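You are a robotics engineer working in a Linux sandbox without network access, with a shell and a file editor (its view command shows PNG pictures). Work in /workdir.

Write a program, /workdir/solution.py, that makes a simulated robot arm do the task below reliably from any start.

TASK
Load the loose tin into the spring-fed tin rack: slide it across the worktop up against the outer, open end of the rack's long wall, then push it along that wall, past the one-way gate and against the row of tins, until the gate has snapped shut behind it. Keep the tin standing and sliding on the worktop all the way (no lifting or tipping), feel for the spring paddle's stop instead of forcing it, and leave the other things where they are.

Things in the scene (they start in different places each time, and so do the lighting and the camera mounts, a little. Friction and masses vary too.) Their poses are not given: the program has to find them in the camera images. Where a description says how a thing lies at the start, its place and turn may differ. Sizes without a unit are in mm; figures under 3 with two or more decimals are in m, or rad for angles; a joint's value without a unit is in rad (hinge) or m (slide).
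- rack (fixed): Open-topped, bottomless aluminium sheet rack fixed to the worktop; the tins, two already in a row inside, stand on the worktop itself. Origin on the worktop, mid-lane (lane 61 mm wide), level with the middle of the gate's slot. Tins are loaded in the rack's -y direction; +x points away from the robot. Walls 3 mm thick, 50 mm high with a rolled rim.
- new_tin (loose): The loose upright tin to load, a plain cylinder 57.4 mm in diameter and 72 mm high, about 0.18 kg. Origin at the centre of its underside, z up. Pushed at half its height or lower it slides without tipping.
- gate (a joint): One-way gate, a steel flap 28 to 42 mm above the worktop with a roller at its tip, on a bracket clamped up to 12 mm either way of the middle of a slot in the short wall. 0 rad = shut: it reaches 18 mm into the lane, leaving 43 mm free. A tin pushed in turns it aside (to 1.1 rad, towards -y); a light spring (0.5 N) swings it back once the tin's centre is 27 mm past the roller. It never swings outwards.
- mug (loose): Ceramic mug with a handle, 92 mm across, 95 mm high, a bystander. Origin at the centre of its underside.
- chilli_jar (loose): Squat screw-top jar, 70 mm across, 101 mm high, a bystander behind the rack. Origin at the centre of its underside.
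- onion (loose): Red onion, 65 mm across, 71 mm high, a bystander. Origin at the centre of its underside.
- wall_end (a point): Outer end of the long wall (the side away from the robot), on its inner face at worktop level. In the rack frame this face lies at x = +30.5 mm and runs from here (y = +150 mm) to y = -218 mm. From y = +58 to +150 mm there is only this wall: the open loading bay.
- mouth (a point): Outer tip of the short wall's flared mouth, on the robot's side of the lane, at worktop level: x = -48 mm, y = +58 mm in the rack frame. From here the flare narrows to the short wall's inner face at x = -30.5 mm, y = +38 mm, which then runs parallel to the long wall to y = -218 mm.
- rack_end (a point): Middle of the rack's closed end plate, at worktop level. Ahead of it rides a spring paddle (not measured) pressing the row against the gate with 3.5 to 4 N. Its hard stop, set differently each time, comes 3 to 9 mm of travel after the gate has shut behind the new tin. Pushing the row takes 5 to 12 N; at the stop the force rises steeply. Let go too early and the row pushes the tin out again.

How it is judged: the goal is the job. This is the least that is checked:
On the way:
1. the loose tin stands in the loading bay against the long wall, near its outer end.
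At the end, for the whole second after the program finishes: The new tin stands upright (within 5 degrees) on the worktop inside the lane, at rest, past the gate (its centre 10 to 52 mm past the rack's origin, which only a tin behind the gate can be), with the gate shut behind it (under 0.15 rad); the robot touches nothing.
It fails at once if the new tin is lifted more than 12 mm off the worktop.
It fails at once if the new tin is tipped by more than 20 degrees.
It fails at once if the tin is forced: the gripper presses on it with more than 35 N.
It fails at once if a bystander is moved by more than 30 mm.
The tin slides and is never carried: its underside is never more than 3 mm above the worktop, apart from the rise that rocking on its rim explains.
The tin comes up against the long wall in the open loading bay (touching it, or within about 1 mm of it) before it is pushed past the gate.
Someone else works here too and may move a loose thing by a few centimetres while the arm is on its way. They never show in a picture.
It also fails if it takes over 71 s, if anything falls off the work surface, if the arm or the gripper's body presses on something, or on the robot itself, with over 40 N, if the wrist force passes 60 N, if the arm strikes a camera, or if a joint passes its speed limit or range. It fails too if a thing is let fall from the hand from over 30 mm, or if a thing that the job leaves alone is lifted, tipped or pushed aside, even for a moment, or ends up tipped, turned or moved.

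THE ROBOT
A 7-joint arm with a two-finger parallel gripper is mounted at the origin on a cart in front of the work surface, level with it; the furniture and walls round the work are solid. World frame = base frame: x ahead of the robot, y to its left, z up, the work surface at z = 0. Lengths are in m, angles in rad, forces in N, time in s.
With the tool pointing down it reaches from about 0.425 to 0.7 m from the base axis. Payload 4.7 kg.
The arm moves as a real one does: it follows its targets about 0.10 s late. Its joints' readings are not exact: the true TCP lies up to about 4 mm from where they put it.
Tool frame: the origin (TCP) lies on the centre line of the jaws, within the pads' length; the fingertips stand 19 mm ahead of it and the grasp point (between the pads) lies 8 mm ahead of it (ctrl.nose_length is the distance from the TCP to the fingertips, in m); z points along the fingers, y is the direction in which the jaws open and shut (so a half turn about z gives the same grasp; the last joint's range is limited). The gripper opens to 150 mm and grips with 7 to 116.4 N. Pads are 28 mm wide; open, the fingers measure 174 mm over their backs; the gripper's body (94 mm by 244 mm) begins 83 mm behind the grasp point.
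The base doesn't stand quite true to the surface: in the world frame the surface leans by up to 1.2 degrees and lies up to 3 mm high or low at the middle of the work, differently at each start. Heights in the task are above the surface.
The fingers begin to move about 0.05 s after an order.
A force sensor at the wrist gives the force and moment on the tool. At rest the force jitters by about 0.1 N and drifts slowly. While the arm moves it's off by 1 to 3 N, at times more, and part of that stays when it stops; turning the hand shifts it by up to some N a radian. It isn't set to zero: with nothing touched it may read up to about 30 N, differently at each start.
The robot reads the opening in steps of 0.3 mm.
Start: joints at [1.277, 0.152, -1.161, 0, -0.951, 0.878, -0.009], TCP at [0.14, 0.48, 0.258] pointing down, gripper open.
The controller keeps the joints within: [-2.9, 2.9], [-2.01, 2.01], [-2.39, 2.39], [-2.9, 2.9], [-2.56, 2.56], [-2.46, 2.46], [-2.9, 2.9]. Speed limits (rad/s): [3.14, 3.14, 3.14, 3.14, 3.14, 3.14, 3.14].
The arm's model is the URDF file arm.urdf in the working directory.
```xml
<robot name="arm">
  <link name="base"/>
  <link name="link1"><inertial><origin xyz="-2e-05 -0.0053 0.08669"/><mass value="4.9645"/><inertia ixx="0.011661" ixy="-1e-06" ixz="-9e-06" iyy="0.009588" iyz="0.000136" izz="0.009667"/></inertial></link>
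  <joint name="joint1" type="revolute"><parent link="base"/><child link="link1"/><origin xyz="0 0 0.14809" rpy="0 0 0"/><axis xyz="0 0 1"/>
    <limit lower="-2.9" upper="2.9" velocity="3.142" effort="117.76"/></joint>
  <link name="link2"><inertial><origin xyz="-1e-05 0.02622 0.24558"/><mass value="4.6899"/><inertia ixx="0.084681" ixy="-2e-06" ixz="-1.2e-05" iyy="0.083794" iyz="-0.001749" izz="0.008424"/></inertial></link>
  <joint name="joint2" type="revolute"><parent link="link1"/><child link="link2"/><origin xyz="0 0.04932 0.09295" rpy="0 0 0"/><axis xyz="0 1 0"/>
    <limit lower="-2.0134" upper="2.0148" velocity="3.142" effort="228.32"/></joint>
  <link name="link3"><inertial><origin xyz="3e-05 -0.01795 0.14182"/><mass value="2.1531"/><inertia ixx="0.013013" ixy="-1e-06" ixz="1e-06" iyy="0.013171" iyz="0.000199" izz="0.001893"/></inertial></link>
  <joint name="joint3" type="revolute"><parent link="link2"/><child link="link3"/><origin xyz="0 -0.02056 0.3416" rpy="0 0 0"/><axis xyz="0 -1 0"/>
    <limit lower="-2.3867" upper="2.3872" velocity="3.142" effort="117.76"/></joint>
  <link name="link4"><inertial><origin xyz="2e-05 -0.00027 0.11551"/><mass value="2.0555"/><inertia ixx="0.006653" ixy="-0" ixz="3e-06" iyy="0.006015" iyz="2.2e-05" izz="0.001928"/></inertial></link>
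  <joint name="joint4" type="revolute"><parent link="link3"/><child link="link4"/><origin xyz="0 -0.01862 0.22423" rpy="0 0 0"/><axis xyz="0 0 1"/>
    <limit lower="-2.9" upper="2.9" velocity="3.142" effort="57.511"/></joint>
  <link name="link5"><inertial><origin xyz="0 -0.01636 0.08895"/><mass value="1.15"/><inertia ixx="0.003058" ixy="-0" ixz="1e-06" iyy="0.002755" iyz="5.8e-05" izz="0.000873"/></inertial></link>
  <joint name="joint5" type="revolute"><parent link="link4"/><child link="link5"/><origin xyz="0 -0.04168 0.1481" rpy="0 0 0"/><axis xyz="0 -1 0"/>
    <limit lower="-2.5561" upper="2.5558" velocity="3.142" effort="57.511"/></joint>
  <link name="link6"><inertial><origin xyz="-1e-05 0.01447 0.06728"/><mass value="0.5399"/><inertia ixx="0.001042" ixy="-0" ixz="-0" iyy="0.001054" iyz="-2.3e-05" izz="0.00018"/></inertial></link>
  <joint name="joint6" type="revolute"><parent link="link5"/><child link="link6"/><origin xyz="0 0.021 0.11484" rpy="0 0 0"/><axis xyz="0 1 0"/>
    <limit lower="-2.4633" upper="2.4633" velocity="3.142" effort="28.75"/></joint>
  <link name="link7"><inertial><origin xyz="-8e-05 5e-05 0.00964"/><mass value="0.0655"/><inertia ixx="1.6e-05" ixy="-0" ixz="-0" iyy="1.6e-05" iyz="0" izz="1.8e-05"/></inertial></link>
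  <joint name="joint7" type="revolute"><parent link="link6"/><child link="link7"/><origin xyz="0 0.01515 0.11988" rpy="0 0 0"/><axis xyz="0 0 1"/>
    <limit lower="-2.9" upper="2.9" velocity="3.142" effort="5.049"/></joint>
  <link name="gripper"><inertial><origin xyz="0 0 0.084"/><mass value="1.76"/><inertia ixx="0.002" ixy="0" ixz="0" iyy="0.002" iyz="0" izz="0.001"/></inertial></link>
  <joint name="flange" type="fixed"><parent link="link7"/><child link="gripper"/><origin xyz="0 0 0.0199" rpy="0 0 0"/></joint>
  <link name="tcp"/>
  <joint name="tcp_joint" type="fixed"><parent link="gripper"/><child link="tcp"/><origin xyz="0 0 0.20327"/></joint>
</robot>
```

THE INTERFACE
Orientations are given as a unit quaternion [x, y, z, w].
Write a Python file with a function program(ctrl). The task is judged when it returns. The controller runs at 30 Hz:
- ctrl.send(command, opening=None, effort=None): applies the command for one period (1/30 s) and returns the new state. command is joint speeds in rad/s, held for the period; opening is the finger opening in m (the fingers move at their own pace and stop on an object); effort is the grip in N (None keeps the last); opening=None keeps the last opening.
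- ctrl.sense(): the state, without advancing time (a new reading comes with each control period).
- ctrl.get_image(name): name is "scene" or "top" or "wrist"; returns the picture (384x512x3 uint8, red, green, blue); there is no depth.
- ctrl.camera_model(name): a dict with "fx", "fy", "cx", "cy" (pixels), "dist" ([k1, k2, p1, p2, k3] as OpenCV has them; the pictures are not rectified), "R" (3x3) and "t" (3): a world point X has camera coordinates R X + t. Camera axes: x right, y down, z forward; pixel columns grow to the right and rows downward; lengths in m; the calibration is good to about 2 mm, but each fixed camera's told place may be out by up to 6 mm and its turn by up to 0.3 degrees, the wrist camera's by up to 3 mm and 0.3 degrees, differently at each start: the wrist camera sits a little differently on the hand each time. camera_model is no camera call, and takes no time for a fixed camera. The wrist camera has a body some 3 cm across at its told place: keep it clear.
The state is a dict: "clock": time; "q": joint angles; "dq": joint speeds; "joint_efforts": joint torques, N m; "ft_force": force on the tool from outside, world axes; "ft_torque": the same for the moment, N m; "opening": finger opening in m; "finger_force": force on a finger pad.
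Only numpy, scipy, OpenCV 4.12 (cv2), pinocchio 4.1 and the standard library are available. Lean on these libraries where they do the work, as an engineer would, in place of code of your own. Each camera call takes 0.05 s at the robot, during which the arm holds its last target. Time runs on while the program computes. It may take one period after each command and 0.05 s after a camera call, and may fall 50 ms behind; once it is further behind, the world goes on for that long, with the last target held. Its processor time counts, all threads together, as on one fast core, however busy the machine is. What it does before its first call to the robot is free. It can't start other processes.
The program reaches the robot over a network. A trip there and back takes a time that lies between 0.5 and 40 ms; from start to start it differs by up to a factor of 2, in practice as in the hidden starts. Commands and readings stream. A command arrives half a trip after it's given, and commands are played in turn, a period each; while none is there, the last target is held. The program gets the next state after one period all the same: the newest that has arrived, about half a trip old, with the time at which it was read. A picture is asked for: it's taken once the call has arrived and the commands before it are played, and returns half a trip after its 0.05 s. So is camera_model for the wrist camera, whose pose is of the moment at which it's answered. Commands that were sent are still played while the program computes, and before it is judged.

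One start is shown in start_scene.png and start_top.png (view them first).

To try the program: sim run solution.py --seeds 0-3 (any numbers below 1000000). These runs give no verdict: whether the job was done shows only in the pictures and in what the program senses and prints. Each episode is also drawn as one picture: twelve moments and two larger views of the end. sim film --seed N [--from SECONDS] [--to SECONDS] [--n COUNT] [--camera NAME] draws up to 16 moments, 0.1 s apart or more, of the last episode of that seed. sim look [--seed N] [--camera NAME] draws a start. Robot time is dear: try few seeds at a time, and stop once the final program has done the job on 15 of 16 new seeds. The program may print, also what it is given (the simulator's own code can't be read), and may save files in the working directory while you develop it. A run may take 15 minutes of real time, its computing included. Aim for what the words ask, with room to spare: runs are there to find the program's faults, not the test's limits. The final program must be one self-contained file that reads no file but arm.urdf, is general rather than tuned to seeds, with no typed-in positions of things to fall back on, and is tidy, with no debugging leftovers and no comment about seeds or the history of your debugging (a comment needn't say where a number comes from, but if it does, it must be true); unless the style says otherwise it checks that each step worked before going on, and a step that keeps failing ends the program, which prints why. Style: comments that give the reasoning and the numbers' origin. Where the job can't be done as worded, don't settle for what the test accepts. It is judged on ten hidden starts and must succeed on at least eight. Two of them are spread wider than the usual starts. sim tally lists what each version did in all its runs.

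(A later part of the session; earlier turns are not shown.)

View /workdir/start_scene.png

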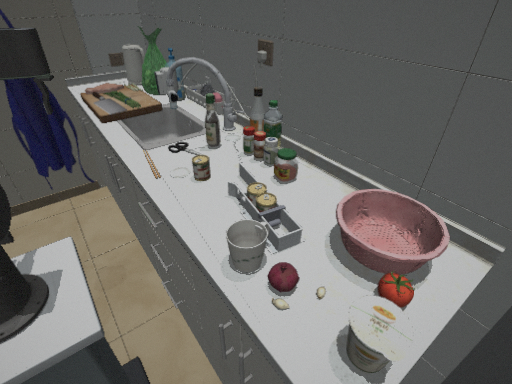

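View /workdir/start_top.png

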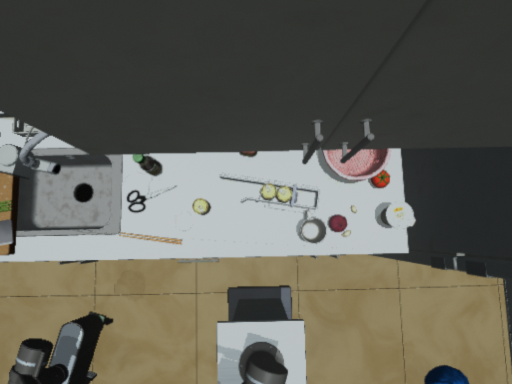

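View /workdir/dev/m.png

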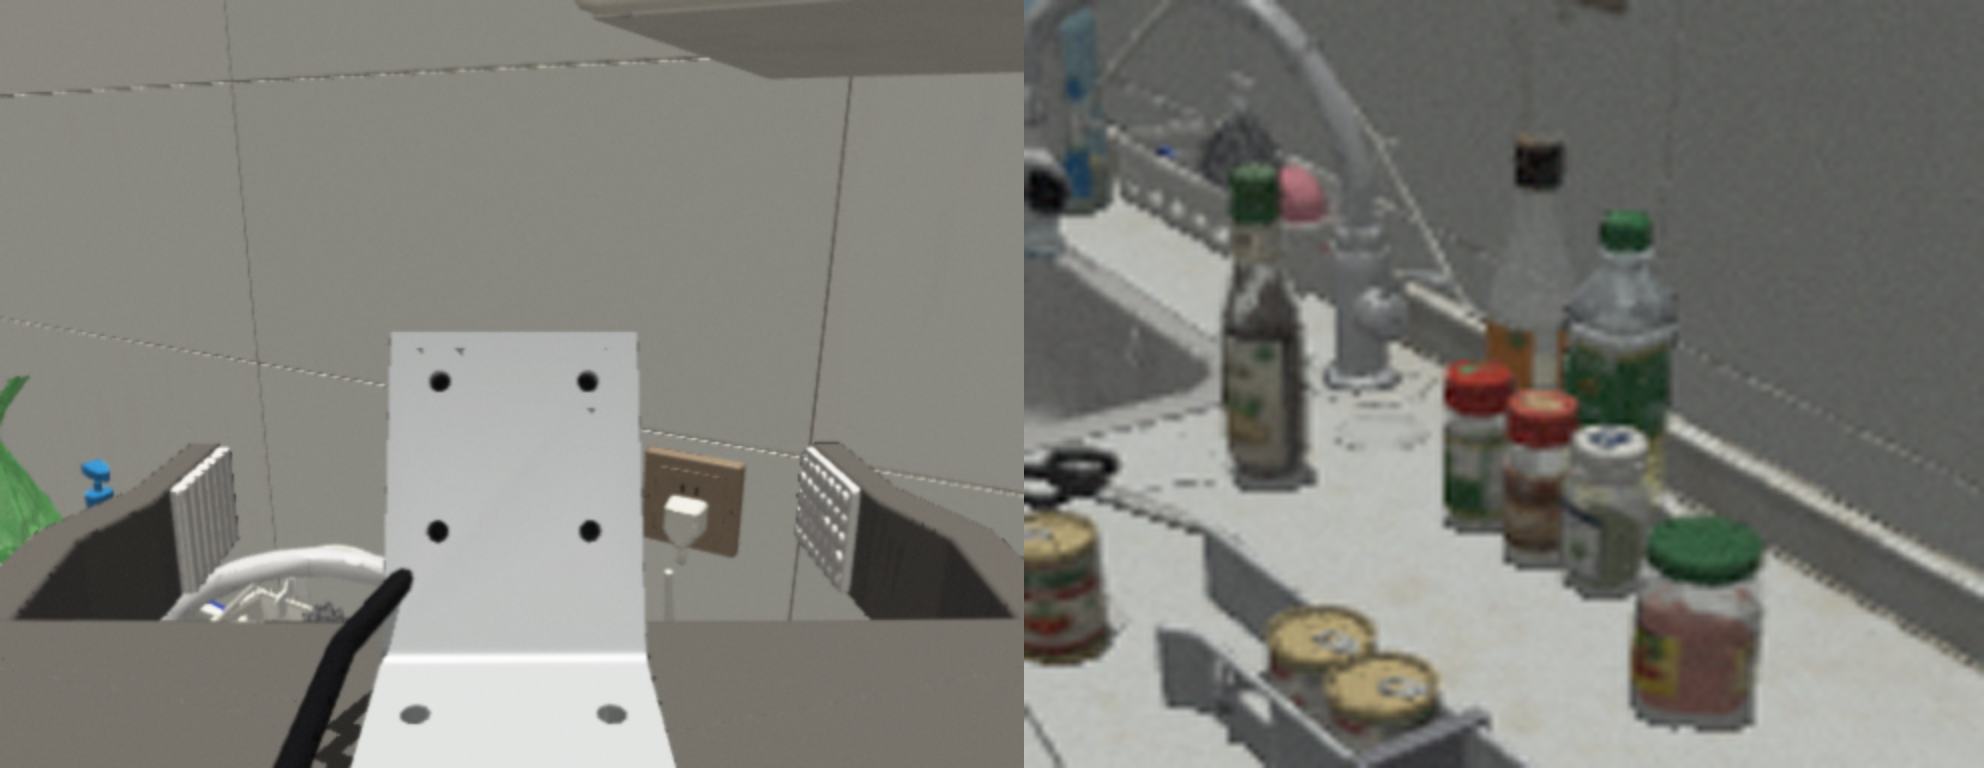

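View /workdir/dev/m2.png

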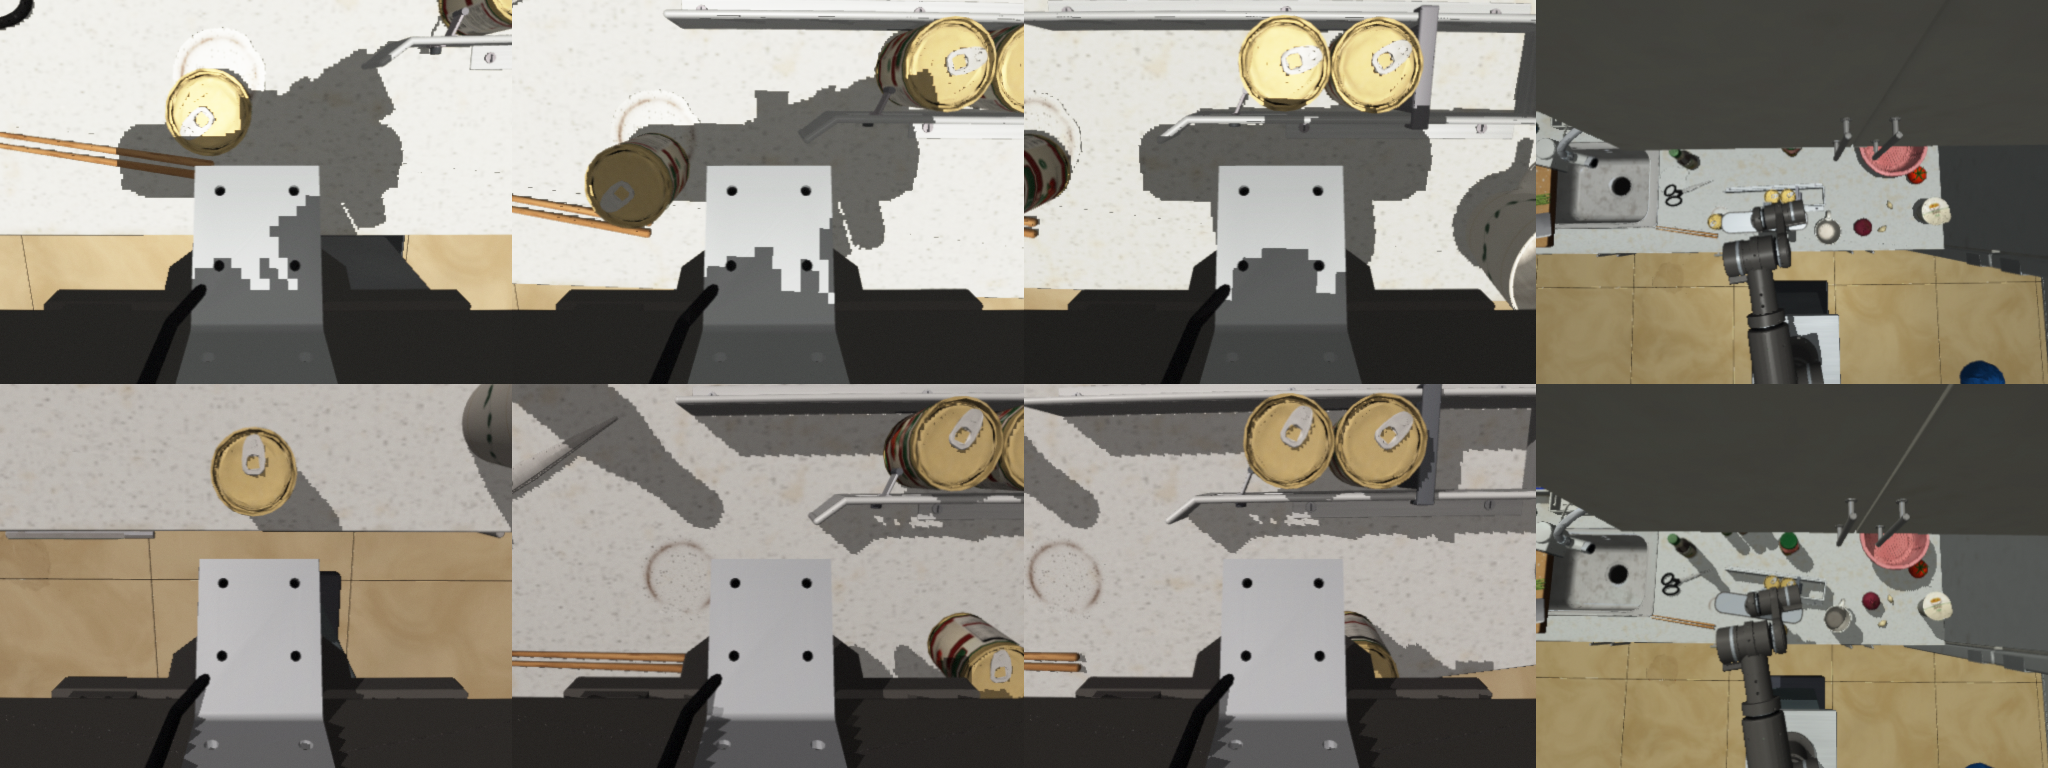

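```bash
cd /workdir; python3 -c "
from dev.u import *
D=[pickle.load(open(f'dev/p1_{i}.pkl','rb')) for i in range(0,3)]
c=D[1]['cab'][1]
for z in (.66,.68,.70): print(back(c,[(292,5),(385,38)],z), back(D[1]['top'][1],[(90,148)],z))
c=D[1]['scene'][1];f=lambda u,v:((u-1024+.5)/6-.5+180,(v+.5)/6-.5+70)
for n,b,t in (('soy',(1265,468),(1254,172)),('s1',(1477,512),(1480,372)),('s2',(1537,550),(1541,402)),('s3',(1600,577),(1610,438)),('chili',(1690,692),(1703,540))):
    B=back(c,[f(*b)],0)[0];zs=np.arange(0,.3,.001);e=[np.linalg.norm(proj(c,B+[0,0,z])-f(*t)) for z in zs];print(n,B,zs[np.argmin(e)])
out=[]
for d in D:
  for k in ('rack','rack2'):
    im,c,s=d[k];T=fk(s['q']);ex=-T.rotation[:,0];ey=T.rotation[:,1];ex[2]=ey[2]=0
    y,x=np.meshgrid(np.arange(480,-480,-1)*.0003,np.arange(500,150,-1)*.0003)
    X=T.translation*[1,1,0]+x[...,None]*ex+y[...,None]*ey+[0,0,.05]
    out.append(warp(im,c,X))
cv2.imwrite('dev/m.png',tile(out,2)[...,::-1])
"
```

View /workdir/dev/m.png

```text
[[0.4928 0.2615 0.66  ]
 [0.6458 0.2536 0.66  ]] [[0.6184 0.3198 0.66  ]]
[[0.598  0.3096 0.68  ]
 [0.8428 0.297  0.68  ]] [[0.6134 0.3099 0.68  ]]
[[0.7032 0.3578 0.7   ]
 [1.0399 0.3404 0.7   ]] [[0.6083 0.3    0.7   ]]
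soy [0.7246 0.4016 0.    ] 0.20800000000000002
s1 [0.8127 0.265  0.    ] 0.1
s2 [0.8136 0.198  0.    ] 0.10300000000000001
s3 [0.8253 0.1466 0.    ] 0.095
chili [0.7813 0.0094 0.    ] 0.097
```

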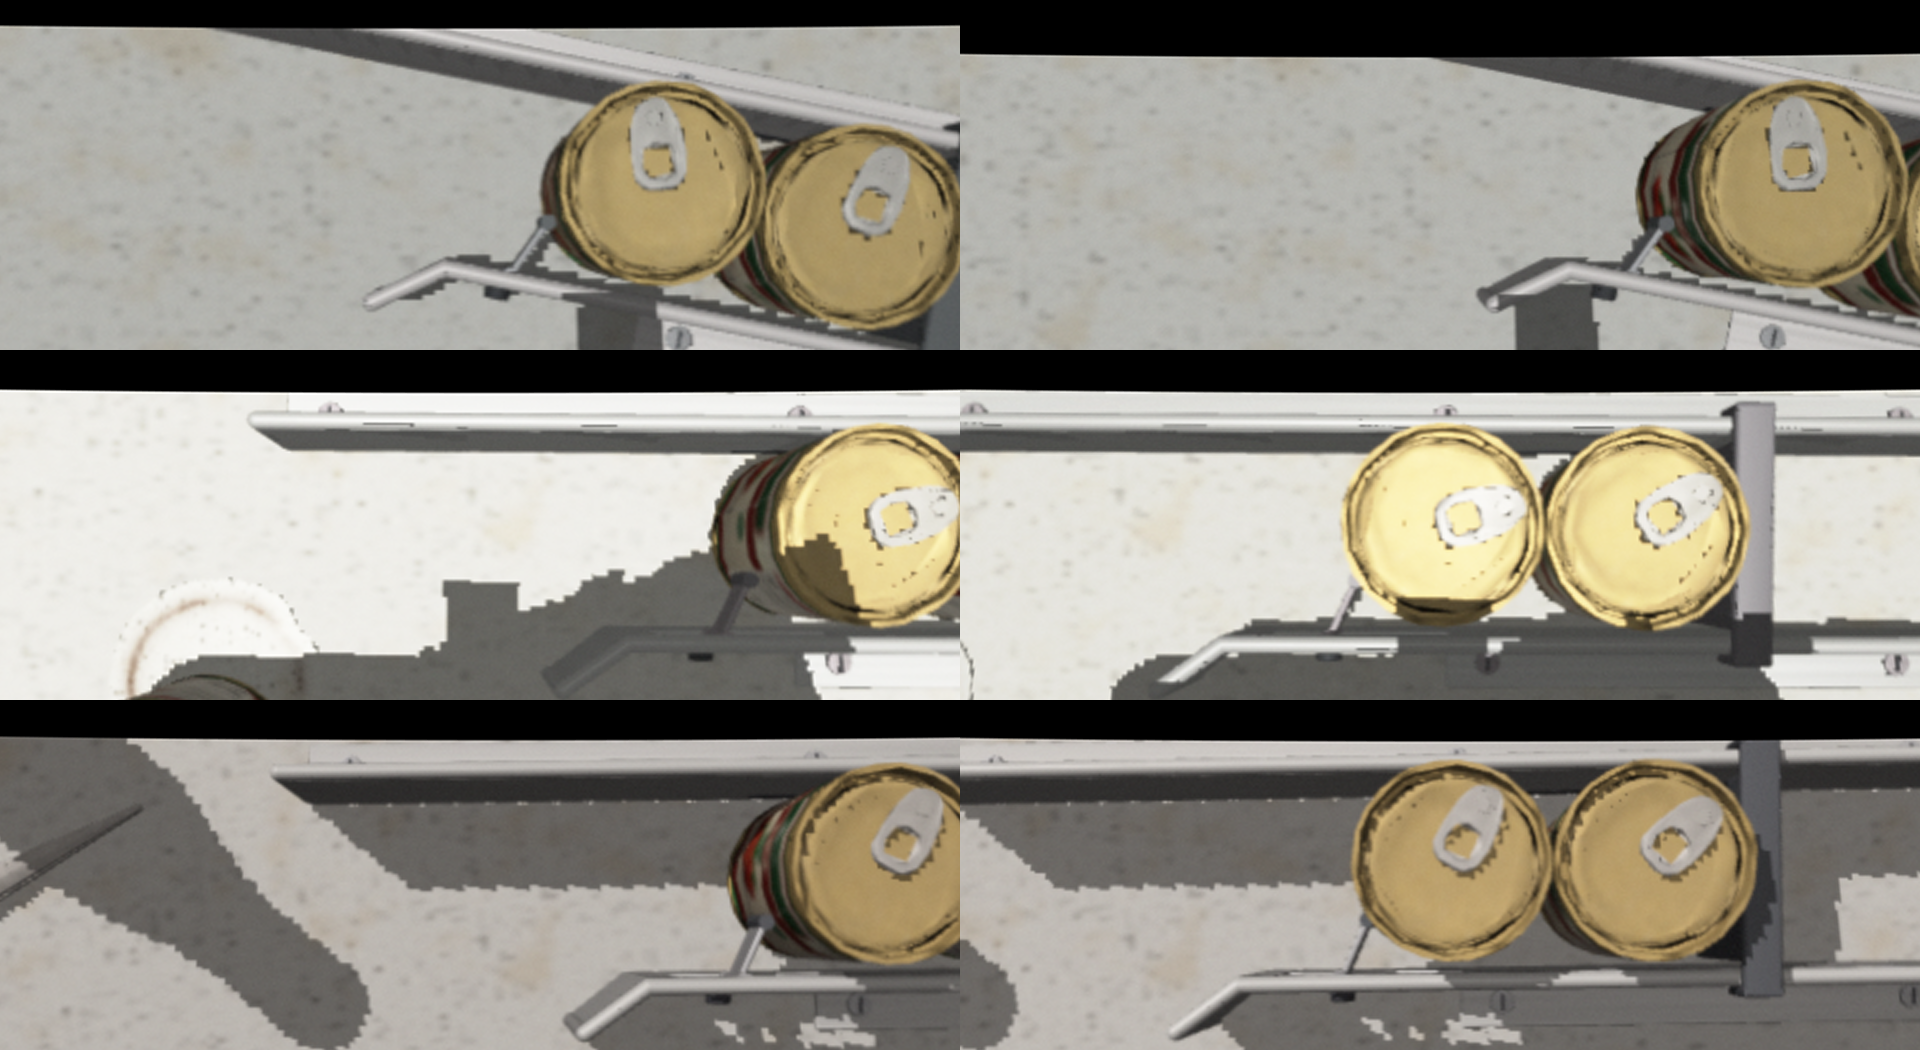

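```bash
cd /workdir; cat > solution.py <<'E'
"""Load the loose tin into the spring-fed rack by pushing it; the tin is never gripped.

1. The top camera finds the three gold lids: two touching (the row) and the loose one.
2. The wrist camera measures the row, the rack's rim and then the loose tin from close by.
3. The half-open fingers form a cradle that steers the tin into the bay, until the wall is felt.
4. The shut fingers push it along the wall, beside the gate, until the paddle's stop is felt.
5. The hand withdraws and the wrist camera checks that the gate holds the tin.

Lengths are in m, angles in rad, forces in N.
"""
from collections import deque

import cv2
import numpy as np
import pinocchio as pin
from scipy.ndimage import gaussian_filter1d
from scipy.optimize import least_squares

DT = 1 / 30

# Tin and rack, from the task's description. Points are (x, y) in the rack's frame.
TIN_R, TIN_H = 0.0287, 0.072
WALL_X, WALL_H = 0.0305, 0.050
WALL_END = np.array([WALL_X, 0.150])
MOUTH = np.array([-0.048, 0.058])
THROAT = np.array([-WALL_X, 0.038])     # where the flare meets the short wall
AT_WALL_X = WALL_X - TIN_R              # centre of a tin that touches the long wall
GATE_SHUTS = 0.027                      # a tin's centre past the roller when the gate shuts
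GATE_PLAY = 0.012                       # the roller's place either way of the origin

# The tin meets the wall with its flank level with the wall's end, its centre 25 mm inside it.
# It is first brought to STAGE, 25 mm short of the wall: several times the cameras' error.
BAY_Y = WALL_END[1] - 0.025
STAGE = np.array([AT_WALL_X - 0.025, BAY_Y])

# The hand pushes with the fingers' straight sides; their backs bulge and would meet the tin's top.
PAD_HALF = 0.014
PUSH_Z = 0.026      # fingertips 10 mm under half the tin's height, the body 19 mm over the jar
LOOK_Z = 0.130      # fingertips 29 mm over the tallest bystander
LEAN = 0.05         # the tips lead by more than the worktop's 1.2 degrees, so they touch first
CRADLE = 0.030      # opening: two edges touch the tin 31 degrees either side of the push
SEAT = PAD_HALF + np.sqrt(TIN_R ** 2 - (CRADLE / 2) ** 2)   # fingertips to a cradled tin's centre
CAMERA_AHEAD = 0.079    # the wrist camera's told distance from the tool axis
BUMP = 12.0         # more than the sensor's error in motion, far less than the force limits


class Failure(Exception):
    """A step did not work."""


def unit(angle):
    return np.array([np.cos(angle), np.sin(angle)])


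def bearing(v):
    return np.arctan2(v[1], v[0])


def ease(u):
    """Minimum-jerk blend from 0 to 1."""
    u = np.clip(u, 0, 1)
    return u ** 3 * (10 - 15 * u + 6 * u * u)


class Rack:
    """The rack's frame: origin (x, y), turn, and the worktop's height there."""

    def __init__(self, origin, yaw, floor):
        self.origin, self.yaw, self.floor = np.array(origin), yaw, floor
        self.ex, self.ey = unit(yaw), unit(yaw + np.pi / 2)

    @classmethod
    def from_row(cls, first, second):
        """The frame as the row's two lids give it: y is unsure by the gate's play."""
        along = bearing(first - second)
        middle = (first + second) / 2
        return cls(middle[:2] + (TIN_R + GATE_SHUTS) * unit(along), along - np.pi / 2,
                   middle[2] - TIN_H)

    def world(self, p):
        return self.origin + np.asarray(p) @ np.array([self.ex, self.ey])

    def local(self, p):
        return np.array([self.ex, self.ey]) @ (p[:2] - self.origin)

    def lid(self, p):
        """World centre of the lid of a tin standing at p."""
        return np.r_[self.world(p), self.floor + TIN_H]

    def pose(self, p, height, heading=0.0, lean=0.0):
        """Hand pose (see Arm) from a place, height and heading in this frame."""
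        return np.r_[self.world(p), self.floor + height, self.yaw + heading, lean]


# ---------------------------------------------------------------- seeing

class View:
    """One picture with its camera, read at world points."""

    def __init__(self, ctrl, name):
        rgb = ctrl.get_image(name).astype(np.float32)
        self.cam = ctrl.camera_model(name)
        self.R, self.t = np.asarray(self.cam["R"]), np.asarray(self.cam["t"])
        self.eye = -self.R.T @ self.t
        # A colour ratio and a logarithm: both keep their contrast inside the arm's shadow.
        # Lids have a ratio near 0.35; the cap keeps stronger yellows from outweighing them.
        r, g, b = cv2.split(rgb)
        self.gold = np.clip((np.minimum(r, g) - b) / (np.maximum(r, g) + 10), 0, 0.35)
        self.tone = np.log((r + g + b) / 3 + 10)
        if name == "wrist":
            # The hand in its own picture: bracket, half-open fingers, body.
            for layer in (self.gold, self.tone):
                layer[160:, 182:340] = layer[215:, 140:382] = layer[280:] = np.nan

    def read(self, layer, xy, z):
        """The layer's values at a 2-D array of points at height z; NaN where not in sight."""
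        c = self.cam
        p = xy @ self.R[:, :2].T + self.R[:, 2] * z + self.t
        x, y = p[..., 0] / p[..., 2], p[..., 1] / p[..., 2]
        k1, k2, p1, p2, k3 = c["dist"]
        r2 = x * x + y * y
        radial = 1 + r2 * (k1 + r2 * (k2 + r2 * k3))
        u = c["fx"] * (x * radial + 2 * p1 * x * y + p2 * (r2 + 2 * x * x)) + c["cx"]
        v = c["fy"] * (y * radial + 2 * p2 * x * y + p1 * (r2 + 2 * y * y)) + c["cy"]
        return cv2.remap(layer, u.astype(np.float32), v.astype(np.float32), cv2.INTER_LINEAR,
                         borderValue=np.nan)

    def lid_scores(self, centre, span):
        """Points round centre, and how much more golden a lid-sized disc is there than its ring."""
        cell = 0.002
        n = round(span / cell)
        grid = centre[:2] + cell * np.mgrid[-n - 20:n + 21, -n - 20:n + 21].transpose(1, 2, 0)
        gold = self.read(self.gold, grid, centre[2])
        seen, gold = np.isfinite(gold).astype(np.float32), np.nan_to_num(gold)
        r = cell * np.hypot(*np.mgrid[-20:21, -20:21])
        means = []
        for shape in (r < TIN_R - 0.001, (r > TIN_R + 0.002) & (r < TIN_R + 0.011)):
            kernel = shape / shape.sum()
            # Averaged over the part in sight; a mere sliver is not allowed to score in full.
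            share = np.maximum(cv2.filter2D(seen, -1, kernel), 0.2)
            means.append(cv2.filter2D(gold, -1, kernel) / share)
        inner = np.s_[20:-20, 20:-20]
        return grid[inner].reshape(-1, 2), (means[0] - means[1])[inner].ravel()

    def find_lid(self, guess, span, others=()):
        """Centre (x, y, z) of the lid within span of guess and not one of others, or None."""
        points, score = self.lid_scores(guess, span)
        for other in others:
            score[np.linalg.norm(points - other[:2], axis=1) < 1.6 * TIN_R] = 0
        if score.max() < 0.06:      # lids score 0.15 to 0.3
            return None
        centre = points[score.argmax()]
        rays = unit(np.linspace(0, 2 * np.pi, 120, endpoint=False)).T
        for band in (0.006, 0.003):
            # The lid's edge is where the gold falls fastest along each ray.
            radii = TIN_R + np.arange(-band, band, 0.0001)
            gold = self.read(self.gold, centre + rays[:, None] * radii[:, None], guess[2])
            seen = np.isfinite(gold).all(axis=1)
            if seen.mean() < 0.2:
                return None
            fall = gaussian_filter1d(gold[seen], 5, order=1, mode="nearest")
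            edge = centre + rays[seen] * radii[fall.argmin(axis=1), None]
            whole = seen.mean() > 0.7   # a short arc can't give the radius as well
            fit = least_squares(
                lambda c: np.linalg.norm(edge - c[:2], axis=1) - (c[2] if whole else TIN_R),
                np.r_[centre, TIN_R] if whole else centre, loss="cauchy", f_scale=0.0004)
            centre, radius = fit.x[:2], fit.x[2] if whole else TIN_R
        if np.mean(np.abs(fit.fun) < 0.001) < 0.5 or abs(radius / TIN_R - 1) > 0.07:
            return None
        # The lid's apparent size gives its distance, and with that the worktop's height.
        return self.eye + (np.r_[centre, guess[2]] - self.eye) * TIN_R / radius


def survey(view):
    """Rough lids of the row's first and second tin and of the loose tin, from the top camera."""
    points, score = view.lid_scores(np.array([0.55, 0.0, TIN_H]), 0.45)
    # Only the arm's reach (0.425 to 0.7 m) ahead of it is searched, with a margin.
    score[(points[:, 0] < 0.37) | (np.linalg.norm(points, axis=1) > 0.78)] = 0
    lids = []
    for _ in range(3):
        if score.max() < 0.1:
            raise Failure("the top camera does not show three lids")
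        lids.append(np.r_[points[score.argmax()], TIN_H])
        score[np.linalg.norm(points - lids[-1][:2], axis=1) < 1.7 * TIN_R] = 0
    gaps = [np.linalg.norm(lids[i - 1] - lids[i - 2]) for i in range(3)]
    if min(gaps) > 2 * TIN_R + 0.01:
        raise Failure("the top camera shows no row of two tins")
    loose = lids.pop(int(np.argmin(gaps)))
    # The rack's +x points away from the robot, so its open end is on the robot's left.
    second, first = sorted(lids, key=bearing)
    return first, second, loose


def fit_rim(view, rough):
    """Refine the rack's frame on its rolled rim, a bright ridge some 5 mm wide."""
    def ridge(rack, a, b, shifts):
        """Mean ridge contrast along the line from a to b, for each shift of the rack."""
        line = np.linspace(a, b, 24) + shifts[:, None]
        side = 0.0025 * unit(bearing(b - a) + np.pi / 2)
        left, mid, right = (view.read(view.tone, rack.world(line + k * side), rack.floor + WALL_H)
                            for k in (1, 0, -1))
        # Brighter than both sides, which a shadow's edge is not.
        return np.nan_to_num(np.clip(mid - np.maximum(left, right), 0, 0.15)).mean(axis=1)

    out, along = np.array([0.002, 0.0]), np.array([0.0, 1.0])   # out: inner face to rim's crest
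    end, throat, mouth = WALL_END + out, THROAT - out, MOUTH - out

    # The straight rims give the turn and x. The row can lie askew in its lane by 0.06 rad.
    shifts = np.outer(np.arange(-0.005, 0.0051, 0.0005), [1, 0])
    pivot = np.array([0.0, -TIN_R - GATE_SHUTS])
    racks = [Rack(rough.world(pivot) - pivot[1] * unit(yaw + np.pi / 2), yaw, rough.floor)
             for yaw in rough.yaw + np.arange(-0.07, 0.071, 0.0035)]
    score = np.array([2 * ridge(r, end - 0.02 * along, end - 0.13 * along, shifts)
                      + ridge(r, throat - 0.012 * along, throat - 0.04 * along, shifts)
                      for r in racks])
    i, j = np.unravel_index(score.argmax(), score.shape)
    rack = Rack(racks[i].world(shifts[j]), racks[i].yaw, rough.floor)

    # The flare and the place where the long rim stops give y.
    shifts = np.outer(np.arange(-GATE_PLAY - 0.005, GATE_PLAY + 0.0051, 0.0005), along)
    score = (ridge(rack, throat, mouth, shifts) + ridge(rack, end - 0.015 * along, end, shifts)
             - ridge(rack, end, end + 0.015 * along, shifts))
    if score.max() < 0.04:
        raise Failure("the wrist camera does not show the rack's rim")
    return Rack(rack.world(shifts[score.argmax()]), rack.yaw, rough.floor)


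# ---------------------------------------------------------------- moving

class Arm:
    """Moves the hand through poses (x, y, z, heading, lean).

    x, y, z is the point between the fingertips, heading the way the camera's side of the hand
    faces, and lean the angle by which the fingers point that way instead of straight down.
    """

    def __init__(self, ctrl):
        self.model = pin.buildModelFromUrdf("arm.urdf")
        self.data = self.model.createData()
        self.tcp = self.model.getFrameId("tcp")
        self.ctrl = ctrl
        self.state = ctrl.sense()
        self.q = np.array(self.state["q"])      # joints that give the ordered pose
        self.sent = self.q.copy()               # sum of the speeds sent
        self.offsets = []                       # readings minus that sum, at rest
        self.trim = np.zeros(7)
        self.forces = deque([self.state["ft_force"]], maxlen=3)
        self.opening = CRADLE
        self.pose = np.r_[self.tip(), bearing(-self.frame(self.q).rotation[:, 0]), 0.0]

    def frame(self, q):
        pin.framesForwardKinematics(self.model, self.data, np.asarray(q))
        return self.data.oMf[self.tcp].copy()

    def tip(self):
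        """The fingertips by the joints' readings."""
        return self.frame(self.state["q"]).act(np.array([0, 0, self.ctrl.nose_length]))

    def force(self):
        """Force over the last 0.1 s. Only its changes mean anything."""
        return np.mean(self.forces, axis=0)

    def step(self, pose):
        """Order the pose, which must be near the last one, for one period."""
        R = pin.rpy.rpyToMatrix(0, np.pi - pose[4], pose[3])
        p = pose[:3] - self.ctrl.nose_length * R[:, 2]
        for _ in range(2):
            # The seventh equation shares the wrist's bend evenly between joints 5 and 6.
            now = self.frame(self.q)
            J = pin.computeFrameJacobian(self.model, self.data, self.q, self.tcp,
                                         pin.LOCAL_WORLD_ALIGNED)
            error = np.r_[p - now.translation, pin.log3(R @ now.rotation.T),
                          -0.02 * (self.q[4] + self.q[5])]
            self.q += np.linalg.solve(np.vstack([J, [0, 0, 0, 0, 1, 1, 0]]), error)
        if (np.abs(self.q) > self.model.upperPositionLimit - 0.03).any():
            raise Failure("the pose is outside the joints' range")
        if self.offsets:
            self.trim += 0.1 * (np.mean(self.offsets, axis=0) - self.trim)
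        speed = np.clip((self.q - self.trim - self.sent) / DT, -2.5, 2.5)
        self.sent += speed * DT
        self.pose = np.array(pose)
        self.state = self.ctrl.send(speed, opening=self.opening, effort=30)
        self.forces.append(self.state["ft_force"])

    def rest(self, seconds=0.4):
        """Let the arm catch up, and learn the steady offset between its targets and readings."""
        for _ in range(round(seconds / DT)):
            self.step(self.pose)
        self.offsets.append(self.state["q"] - self.sent)

    def follow(self, poses, speed, until=None, turn_rate=1.2):
        """Go through the poses at an even pace. True if until(change of force) ended it early.

        Without until, no contact firmer than a sliding tin is expected, and one is a failure.
        """
        poses = np.vstack([self.pose, poses])
        legs = np.diff(poses, axis=0)
        times = np.r_[0, np.cumsum(np.hypot(np.linalg.norm(legs[:, :3], axis=1) / speed,
                                            np.linalg.norm(legs[:, 3:], axis=1) / turn_rate))]
        # Smoothing in time rounds the start, corners and end; fast moves get longer ramps,
        # since the force sensor also feels the hand's acceleration.
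        ramp = 0.05 + 0.6 * speed
        clock = np.arange(-3 * ramp, times[-1] + 3 * ramp + 2 * DT, DT)
        path = np.column_stack([np.interp(clock, times, column) for column in poses.T])
        zero = self.force()
        for pose in gaussian_filter1d(path, ramp / DT, axis=0, mode="nearest", truncate=3):
            self.step(pose)
            change = self.force() - zero
            if until is None:
                if np.linalg.norm(change) > BUMP:
                    raise Failure("the hand met something unexpected")
            elif until(change):
                return True
        return False

    def look_from(self, *poses):
        if poses:
            self.follow(poses, 0.25)
        self.rest()
        return View(self.ctrl, "wrist")

    def raised(self, floor):
        """The present pose, at the height for looking and travelling."""
        return np.r_[self.pose[:2], max(self.pose[2], floor + LOOK_Z), self.pose[3:]]


# ---------------------------------------------------------------- the job

def over(rack, y):
    """Hand pose that puts the wrist camera over the lane at y."""
    return rack.pose([-CAMERA_AHEAD - 0.006, y], LOOK_Z)


def measure_rack(arm, first, second):
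    """The rack's frame and the row's lids, by the wrist camera."""
    view = arm.look_from(over(Rack.from_row(first, second), -TIN_R - GATE_SHUTS))
    # The top camera may be 13 mm out; a span under the tin's radius can't mistake the two.
    row = [view.find_lid(lid, 0.024) for lid in (first, second)]
    if any(lid is None for lid in row):
        raise Failure("the wrist camera does not show the row")
    rough = Rack.from_row(*row)
    return fit_rim(arm.look_from(over(rough, 0.075)), rough), row


def course(p):
    """Direction (rack frame) in which a tin at p gets to STAGE without touching the rack."""
    def passing(corner, side):
        reach = np.linalg.norm(corner - p)
        return bearing(corner - p) + side * np.arcsin(min(1, (TIN_R + 0.018) / reach))

    direct = bearing(STAGE - p)
    if p[1] < STAGE[1]:
        # Round the mouth. The cap is as far as the cradle can push from parallel to the lane.
        return min(max(direct, passing(MOUTH, 1)), np.pi / 2 + 0.4)
    return min(direct, passing(WALL_END, -1)) if p[1] > WALL_END[1] else direct


def cradle_pose(rack, p, behind, height, direction):
    """Hand pose that faces a tin at p. The fingers never trail in towards the short wall."""
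    heading = min(direction, np.pi / 2)
    return rack.pose(p - behind * unit(heading), height, heading, LEAN)


def get_behind_tin(arm, rack, row, tin):
    """Lower the cradle just behind the tin, and return its lid.

    Someone may have moved the tin, so the hand only goes down when two looks agree.
    """
    for look in range(5):
        p = rack.local(tin)
        view = arm.look_from(cradle_pose(rack, p, CAMERA_AHEAD + 0.006, LOOK_Z, course(p)))
        seen = view.find_lid(tin, 0.08, row)
        if seen is None:
            # From 80 mm higher the camera takes in a third more of the worktop.
            seen = arm.look_from(arm.pose + [0, 0, 0.08, 0, 0]).find_lid(tin, 0.12, row)
        if seen is None:
            raise Failure("the wrist camera does not show the loose tin")
        moved, tin = np.linalg.norm((seen - tin)[:2]), seen
        if look > 0 and moved < 0.005:
            break
    else:
        raise Failure("the tin does not stay in one place")
    p, rise = rack.local(tin), tin[2] - TIN_H - rack.floor
    # 14 mm short of the seat: over twice the error of camera and arm together.
    arm.follow([cradle_pose(rack, p, SEAT + 0.014, z, course(p))
                for z in (LOOK_Z - 0.01, PUSH_Z + rise)], 0.08)
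    return tin


def seated_lid(arm, floor):
    """The lid of the tin in the cradle; its front shows beyond the camera's bracket."""
    view = arm.look_from()
    seat = np.r_[arm.tip()[:2] + SEAT * unit(arm.pose[3]), floor + TIN_H]
    lid = view.find_lid(seat, 0.012)
    if lid is None or np.linalg.norm((lid - seat)[:2]) > 0.009:
        raise Failure("the tin is not between the fingers")
    print("seat", rack_mm(lid - seat))
    return lid


def rack_mm(v):
    return np.round(1000 * np.asarray(v), 1)


def slide_to_stage(arm, rack, tin):
    """Steer the tin to STAGE, and swing round it to face the wall."""
    places = [rack.local(tin)]
    while np.linalg.norm(STAGE - places[-1]) > 0.002:
        if len(places) > 300:
            raise Failure("there is no way from the tin to the bay")
        places.append(places[-1] + 0.002 * unit(course(places[-1])))
    heights = PUSH_Z + np.linspace(tin[2] - TIN_H - rack.floor, 0, len(places))
    poses = [cradle_pose(rack, p, SEAT, z, course(p)) for p, z in zip(places, heights)]
    arm.follow(poses[:3], 0.02)     # meet the tin gently and let it centre itself
    arm.follow(poses[3:] + [cradle_pose(rack, STAGE, SEAT, PUSH_Z, 0.0)], 0.045, turn_rate=0.8)


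def touch_wall(arm, rack):
    """Push the tin up to the long wall; return the rack's frame corrected by that touch."""
    def facing(x):
        return cradle_pose(rack, np.array([x, BAY_Y]), SEAT, PUSH_Z, 0.0)

    arm.follow([facing(AT_WALL_X - 0.010)], 0.02)
    seated_lid(arm, rack.floor)
    # Sliding takes about 1 N and the sensor errs by up to 3 N, so 5 N is the wall.
    if not arm.follow([facing(AT_WALL_X + 0.012)], 0.007, lambda f: -f[:2] @ rack.ex > 5):
        raise Failure("the long wall was not felt")
    error = rack.local(arm.tip())[0] + SEAT - AT_WALL_X
    print("wall error", rack_mm(error), rack_mm(rack.local(seated_lid(arm, rack.floor))))
    if abs(error) > 0.008:
        raise Failure("the tin stopped away from the long wall")
    return Rack(rack.world([error, 0]), rack.yaw, rack.floor)


def pusher_pose(rack, y, height=PUSH_Z, gap=0.0):
    """Hand pose with the shut fingers gap behind a tin that stands against the wall at y.

    In the bay the fingers' face is turned 0.26 rad towards the wall, to keep the tin on it.
    In the lane it is nearly square, and the fingers (24 mm) run in the middle part of the
    43 mm that the shut gate leaves free while still covering the tin's centre.
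    """
    lane = ease((0.085 - y) / 0.060)
    turn = 0.26 + lane * (0.06 - 0.26)
    push = unit(turn - np.pi / 2)
    p = [AT_WALL_X + 0.007 * lane, y] - (TIN_R + PAD_HALF + gap) * push
    # The camera's side trails: turning that way swings the body's outer end towards the robot
    # rather than out over the back of the worktop.
    return rack.pose(p, height, turn + np.pi / 2, -LEAN)


def go_round_tin(arm, rack):
    """From facing the wall to the tin's outer side, shutting the fingers on the way."""
    tin = np.array([AT_WALL_X, BAY_Y])
    radius = TIN_R + 0.036      # the shut fingers' corners are 25 mm from their axis
    arm.follow([cradle_pose(rack, tin, radius, PUSH_Z, 0.0)], 0.05)
    arm.opening = 0.0
    arm.rest(0.3)
    end = pusher_pose(rack, BAY_Y, gap=radius - TIN_R - PAD_HALF)
    poses = np.linspace(arm.pose, end, 12)
    angles = np.linspace(np.pi, bearing(rack.local(end) - tin), len(poses))
    poses[:, :2] = rack.world(tin + radius * unit(angles).T)
    arm.follow(poses, 0.08)


def push_home(arm, rack, start_y, held_y):
    """Push the tin from start_y to the paddle's stop. The gate holds a tin at held_y."""
    def tin_y():
        return rack.local(arm.tip())[1] - TIN_R - PAD_HALF

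    def leg(a, b):
        return [pusher_pose(rack, y) for y in np.linspace(a, b, 30)]

    arm.rest()
    zero = arm.force()
    row_forces = []

    def blocked(_):
        force = (arm.force() - zero)[:2] @ rack.ey
        if held_y + 0.006 < tin_y() < held_y + 0.035:
            row_forces.append(force)
        # The row takes up to 12 N, plus 3 N of sensor error. Near the end a rise of 6 N over
        # what this row has taken is the stop.
        near_end = row_forces and tin_y() < held_y + 0.006
        limit = min(np.median(row_forces) + 6, 20) if near_end else 20
        return force > limit or np.linalg.norm(arm.force() - zero) > 24

    marks = np.minimum(start_y, [start_y, held_y + 2 * TIN_R + 0.006, held_y + 0.005, held_y - 0.03])
    stopped = any(arm.follow(leg(a, b), speed, blocked)
                  for a, b, speed in zip(marks, marks[1:], (0.03, 0.018, 0.006)))
    reached = tin_y()
    print("stop", stopped, rack_mm(reached - held_y), np.median(row_forces), arm.force() - zero)
    # Back off slowly at first, so that the row comes to rest on the gate softly.
    arm.follow([pusher_pose(rack, reached + 0.012)], 0.015)
    arm.follow([pusher_pose(rack, reached + 0.028)], 0.04)
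    arm.follow([arm.raised(rack.floor)], 0.12)


def program(ctrl):
    arm = Arm(ctrl)
    first, second, tin = survey(View(ctrl, "top"))
    rack, row = measure_rack(arm, first, second)
    print("rack", rack.origin, rack.yaw, rack.floor, [rack_mm(rack.local(r)) for r in row], arm.state["clock"])
    tin = get_behind_tin(arm, rack, row, tin)
    print("tin", tin, rack_mm(rack.local(tin)), arm.state["clock"])
    slide_to_stage(arm, rack, tin)
    felt = touch_wall(arm, rack)
    go_round_tin(arm, felt)
    held_y = rack.local(row[0])[1]
    push_home(arm, felt, BAY_Y, held_y)
    view = arm.look_from(over(rack, held_y))
    print("end", [rack_mm(rack.local(view.find_lid(r, 0.024))) for r in row])
E
cat > dev/rec.py <<'E'
import pickle, numpy as np, sys, traceback
ns={'__name__':'sol'};exec(compile(open('solution.py').read(),'solution.py','exec'),ns)
class P:
    def __init__(s,c): s.c=c;s.log=[];s.im=[];s.nose_length=c.nose_length
    def send(s,v,**k):
        r=s.c.send(v,**k);a=sys._getframe(1).f_locals['self'];s.log.append((a.pose.copy(),r));return r
    def sense(s): return s.c.sense()
    def get_image(s,n): s.last=s.c.get_image(n);return s.last
    def camera_model(s,n):
        m=s.c.camera_model(n);s.im.append((n,s.last,m,len(s.log)));return m
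def program(ctrl):
    p=P(ctrl)
    try: ns['program'](p)
    except Exception: print(traceback.format_exc())
    k='%05d'%(int(p.im[0][2]['fx']*1e5)%100000);print('dump',k)
    pickle.dump((p.log,p.im),open(f'dev/r_{k}.pkl','wb'))
E
cat >> dev/u.py <<'E'
import solution as S
class C:
    def __init__(s,im,c): s.im,s.c=im,c
    def get_image(s,n): return s.im
    def camera_model(s,n): return s.c
def V(im,c,n='wrist'): return S.View(C(im,c),n)
E
python3 -c "
from dev.u import *
import time
D=[pickle.load(open(f'dev/p1_{i}.pkl','rb')) for i in range(0,3)]
for d in D:
    t=time.time();a,b,l=S.survey(V(*d['top'][:2],'top'));print(a,b,l,time.time()-t)
    print(' tin',V(*d['tin'][:2]).find_lid(l,.08))
    for k in ('rack','rack2'):
        row=[V(*d[k][:2]).find_lid(x,.024) for x in (a,b)];print(' ',k,row)
    if row[1] is None: continue
    r=S.Rack.from_row(*row);t=time.time();r2=S.fit_rim(V(*d['rack'][:2]),r);print(r.local(r2.origin),r2.yaw-r.yaw,time.time()-t)
for i in range(6,18):
    v=V(cv2.imread(f'pics/look_{i}.png')[...,::-1],D[0]['top'][1],'top')
    p,s=v.lid_scores(np.array([.55,0,.072]),.45);s[(p[:,0]<.37)|(np.linalg.norm(p,axis=1)>.78)]=0;o=[]
    for j in range(4): k=s.argmax();o.append(np.r_[p[k],s[k]].round(2));s[np.linalg.norm(p-p[k],axis=1)<.049]=0
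    print(*o)
"
```

```text
[ 0.628 -0.05   0.072] [ 0.616 -0.108  0.072] [0.47  0.196 0.072] 0.10146474838256836
 tin [0.4635 0.1991 0.0744]
  rack [array([ 0.626 , -0.0476,  0.0738]), array([ 0.6144, -0.1025,  0.0755])]
  rack2 [array([ 0.6255, -0.0477,  0.0763]), array([ 0.6143, -0.1034,  0.072 ])]
[-0.0032 -0.0118] -0.04199999999999998 0.03513789176940918
[0.578 0.072 0.072] [0.58  0.016 0.072] [0.506 0.25  0.072] 0.10935592651367188
 tin [0.4941 0.2858 0.0665]
  rack [array([0.5797, 0.0844, 0.0727]), array([0.5808, 0.0291, 0.072 ])]
  rack2 [array([0.5809, 0.0814, 0.0675]), array([0.5816, 0.0246, 0.0698])]
[-0.0015  0.0015] 0.01750000000000007 0.03319668769836426
[0.588 0.074 0.072] [0.58  0.016 0.072] [0.422 0.044 0.072] 0.11459732055664062
 tin [0.4285 0.048  0.0623]
  rack [array([0.5957, 0.0802, 0.0708]), array([0.5883, 0.0262, 0.072 ])]
  rack2 [array([0.5967, 0.0778, 0.065 ]), array([0.5888, 0.0215, 0.0681])]
[-0.0026 -0.    ] 0.010500000000000065 0.03439593315124512
[0.47 0.2  0.26] [ 0.62 -0.11  0.23] [ 0.63 -0.05  0.22] [ 0.64 -0.44  0.09]
[0.53 0.05 0.2 ] [ 0.68 -0.    0.2 ] [0.67 0.06 0.18] [ 0.4  -0.22  0.06]
[ 0.63 -0.01  0.24] [0.55 0.17 0.24] [0.64 0.05 0.22] [ 0.39 -0.22  0.07]
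[0.52 0.26 0.26] [0.6  0.03 0.25] [0.6  0.08 0.24] [ 0.39 -0.23  0.07]
[0.53 0.29 0.25] [ 0.61 -0.04  0.23] [0.62 0.02 0.23] [ 0.65 -0.43  0.19]
[0.49 0.2  0.27] [ 0.64 -0.05  0.22] [0.65 0.   0.22] [ 0.66 -0.42  0.11]
[0.5  0.15 0.24] [ 0.63 -0.03  0.19] [0.64 0.03 0.19] [ 0.66 -0.42  0.08]
[0.56 0.11 0.28] [ 0.69 -0.04  0.24] [0.68 0.01 0.23] [0.38 0.34 0.07]
[0.56 0.07 0.26] [ 0.69 -0.05  0.21] [0.68 0.01 0.2 ] [ 0.66 -0.42  0.1 ]
[0.57 0.09 0.28] [0.68 0.05 0.23] [ 0.69 -0.01  0.23] [ 0.38 -0.31  0.07]
[ 0.64 -0.03  0.24] [0.56 0.19 0.21] [0.65 0.03 0.21] [ 0.67 -0.4   0.08]
[0.42 0.06 0.27] [0.58 0.03 0.24] [0.59 0.08 0.23] [ 0.64 -0.44  0.16]
```

```bash
cd /workdir; python3 - <<'E'
s=open('solution.py').read()
s=s.replace('''        # Lids have a ratio near 0.35; the cap keeps stronger yellows from outweighing them.
        r, g, b = cv2.split(rgb)
        self.gold = np.clip((np.minimum(r, g) - b) / (np.maximum(r, g) + 10), 0, 0.35)
''','''        # Lids have a ratio near 0.35; the cap keeps stronger yellows from outweighing them,
        # and colours with red and green far apart are faded out.
        r, g, b = cv2.split(rgb)
        low, high = np.minimum(r, g), np.maximum(r, g)
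        self.gold = (np.clip((low - b) / (high + 10), 0, 0.35)
                     * np.clip(4 * (low + 10) / (high + 10) - 1.8, 0, 1))
''')
open('solution.py','w').write(s)
E
sim run dev/rec.py --seeds 0-1
```

```text
seed 0: ran (42.54 s, 0.12 s of it while the program computed)
  peaks (forces smoothed over 0.04 s; joint_speed as a share of its limit): {'wrist_N': 12.95, 'joint_speed': 0.31}
  printed:
    rack [ 0.62755356 -0.03244294] -0.1995206580129707 0.0002945353751275387 [array([  2.1, -16.4]), array([  1.9, -74. ])] 7.1083
    tin [0.46407314 0.20051295 0.07426809] [-206.4  195.9] 13.9333
    seat [-4.   0.4  0. ]
    seat [-4.4  0.7  0. ]
    wall error 2.7 [1.000e-01 1.245e+02]
    stop True -6.9 6.003834555286452 [ 2.5697386  11.88032566 -0.0315773 ]
    Traceback (most recent call last):
      File "/workdir/dev/rec.py", line 13, in program
        try: ns['program'](p)
             ~~~~~~~~~~~~~^^^
      File "solution.py", line 512, in program
        push_home(arm, felt, BAY_Y, held_y)
        ~~~~~~~~~^^^^^^^^^^^^^^^^^^^^^^^^^^
      File "solution.py", line 496, in push_home
        arm.follow([pusher_pose(rack, reached + 0.012)], 0.015)
        ~~~~~~~~~~^^^^^^^^^^^^^^^^^^^^^^^^^^^^^^^^^^^^^^^^^^^^^
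      File "solution.py", line 314, in follow
        raise Failure("the hand met something unexpected")
    sol.Failure: the hand met something unexpected
    
    dump 03227
seed 1: ran (49.65 s, 0.12 s of it while the program computed)
  peaks (forces smoothed over 0.04 s; joint_speed as a share of its limit): {'wrist_N': 12.98, 'joint_speed': 0.39}
  printed:
    rack [0.63764592 0.04954639] 0.1591482244733482 -0.0023262397077113833 [array([  3.7, -12.3]), array([  4.3, -70.1])] 6.8333
    tin [0.50165239 0.03110206 0.07073733] [-137.2    3.3] 13.8
    seat [-3.6  2.3  0. ]
    seat [-4.1  2.4  0. ]
    wall error 1.7 [ -0.2 127.9]
    stop True -15.0 5.289189303531945 [-1.65281715 11.17881562  0.3393613 ]
    end [array([  3.8, -12.3]), array([  4.8, -69.7])]
    dump 03227
seed 0 drawn, picture: /workdir/pics/film_8_0.png
seed 1 drawn, picture: /workdir/pics/film_8_1.png
2 run
```

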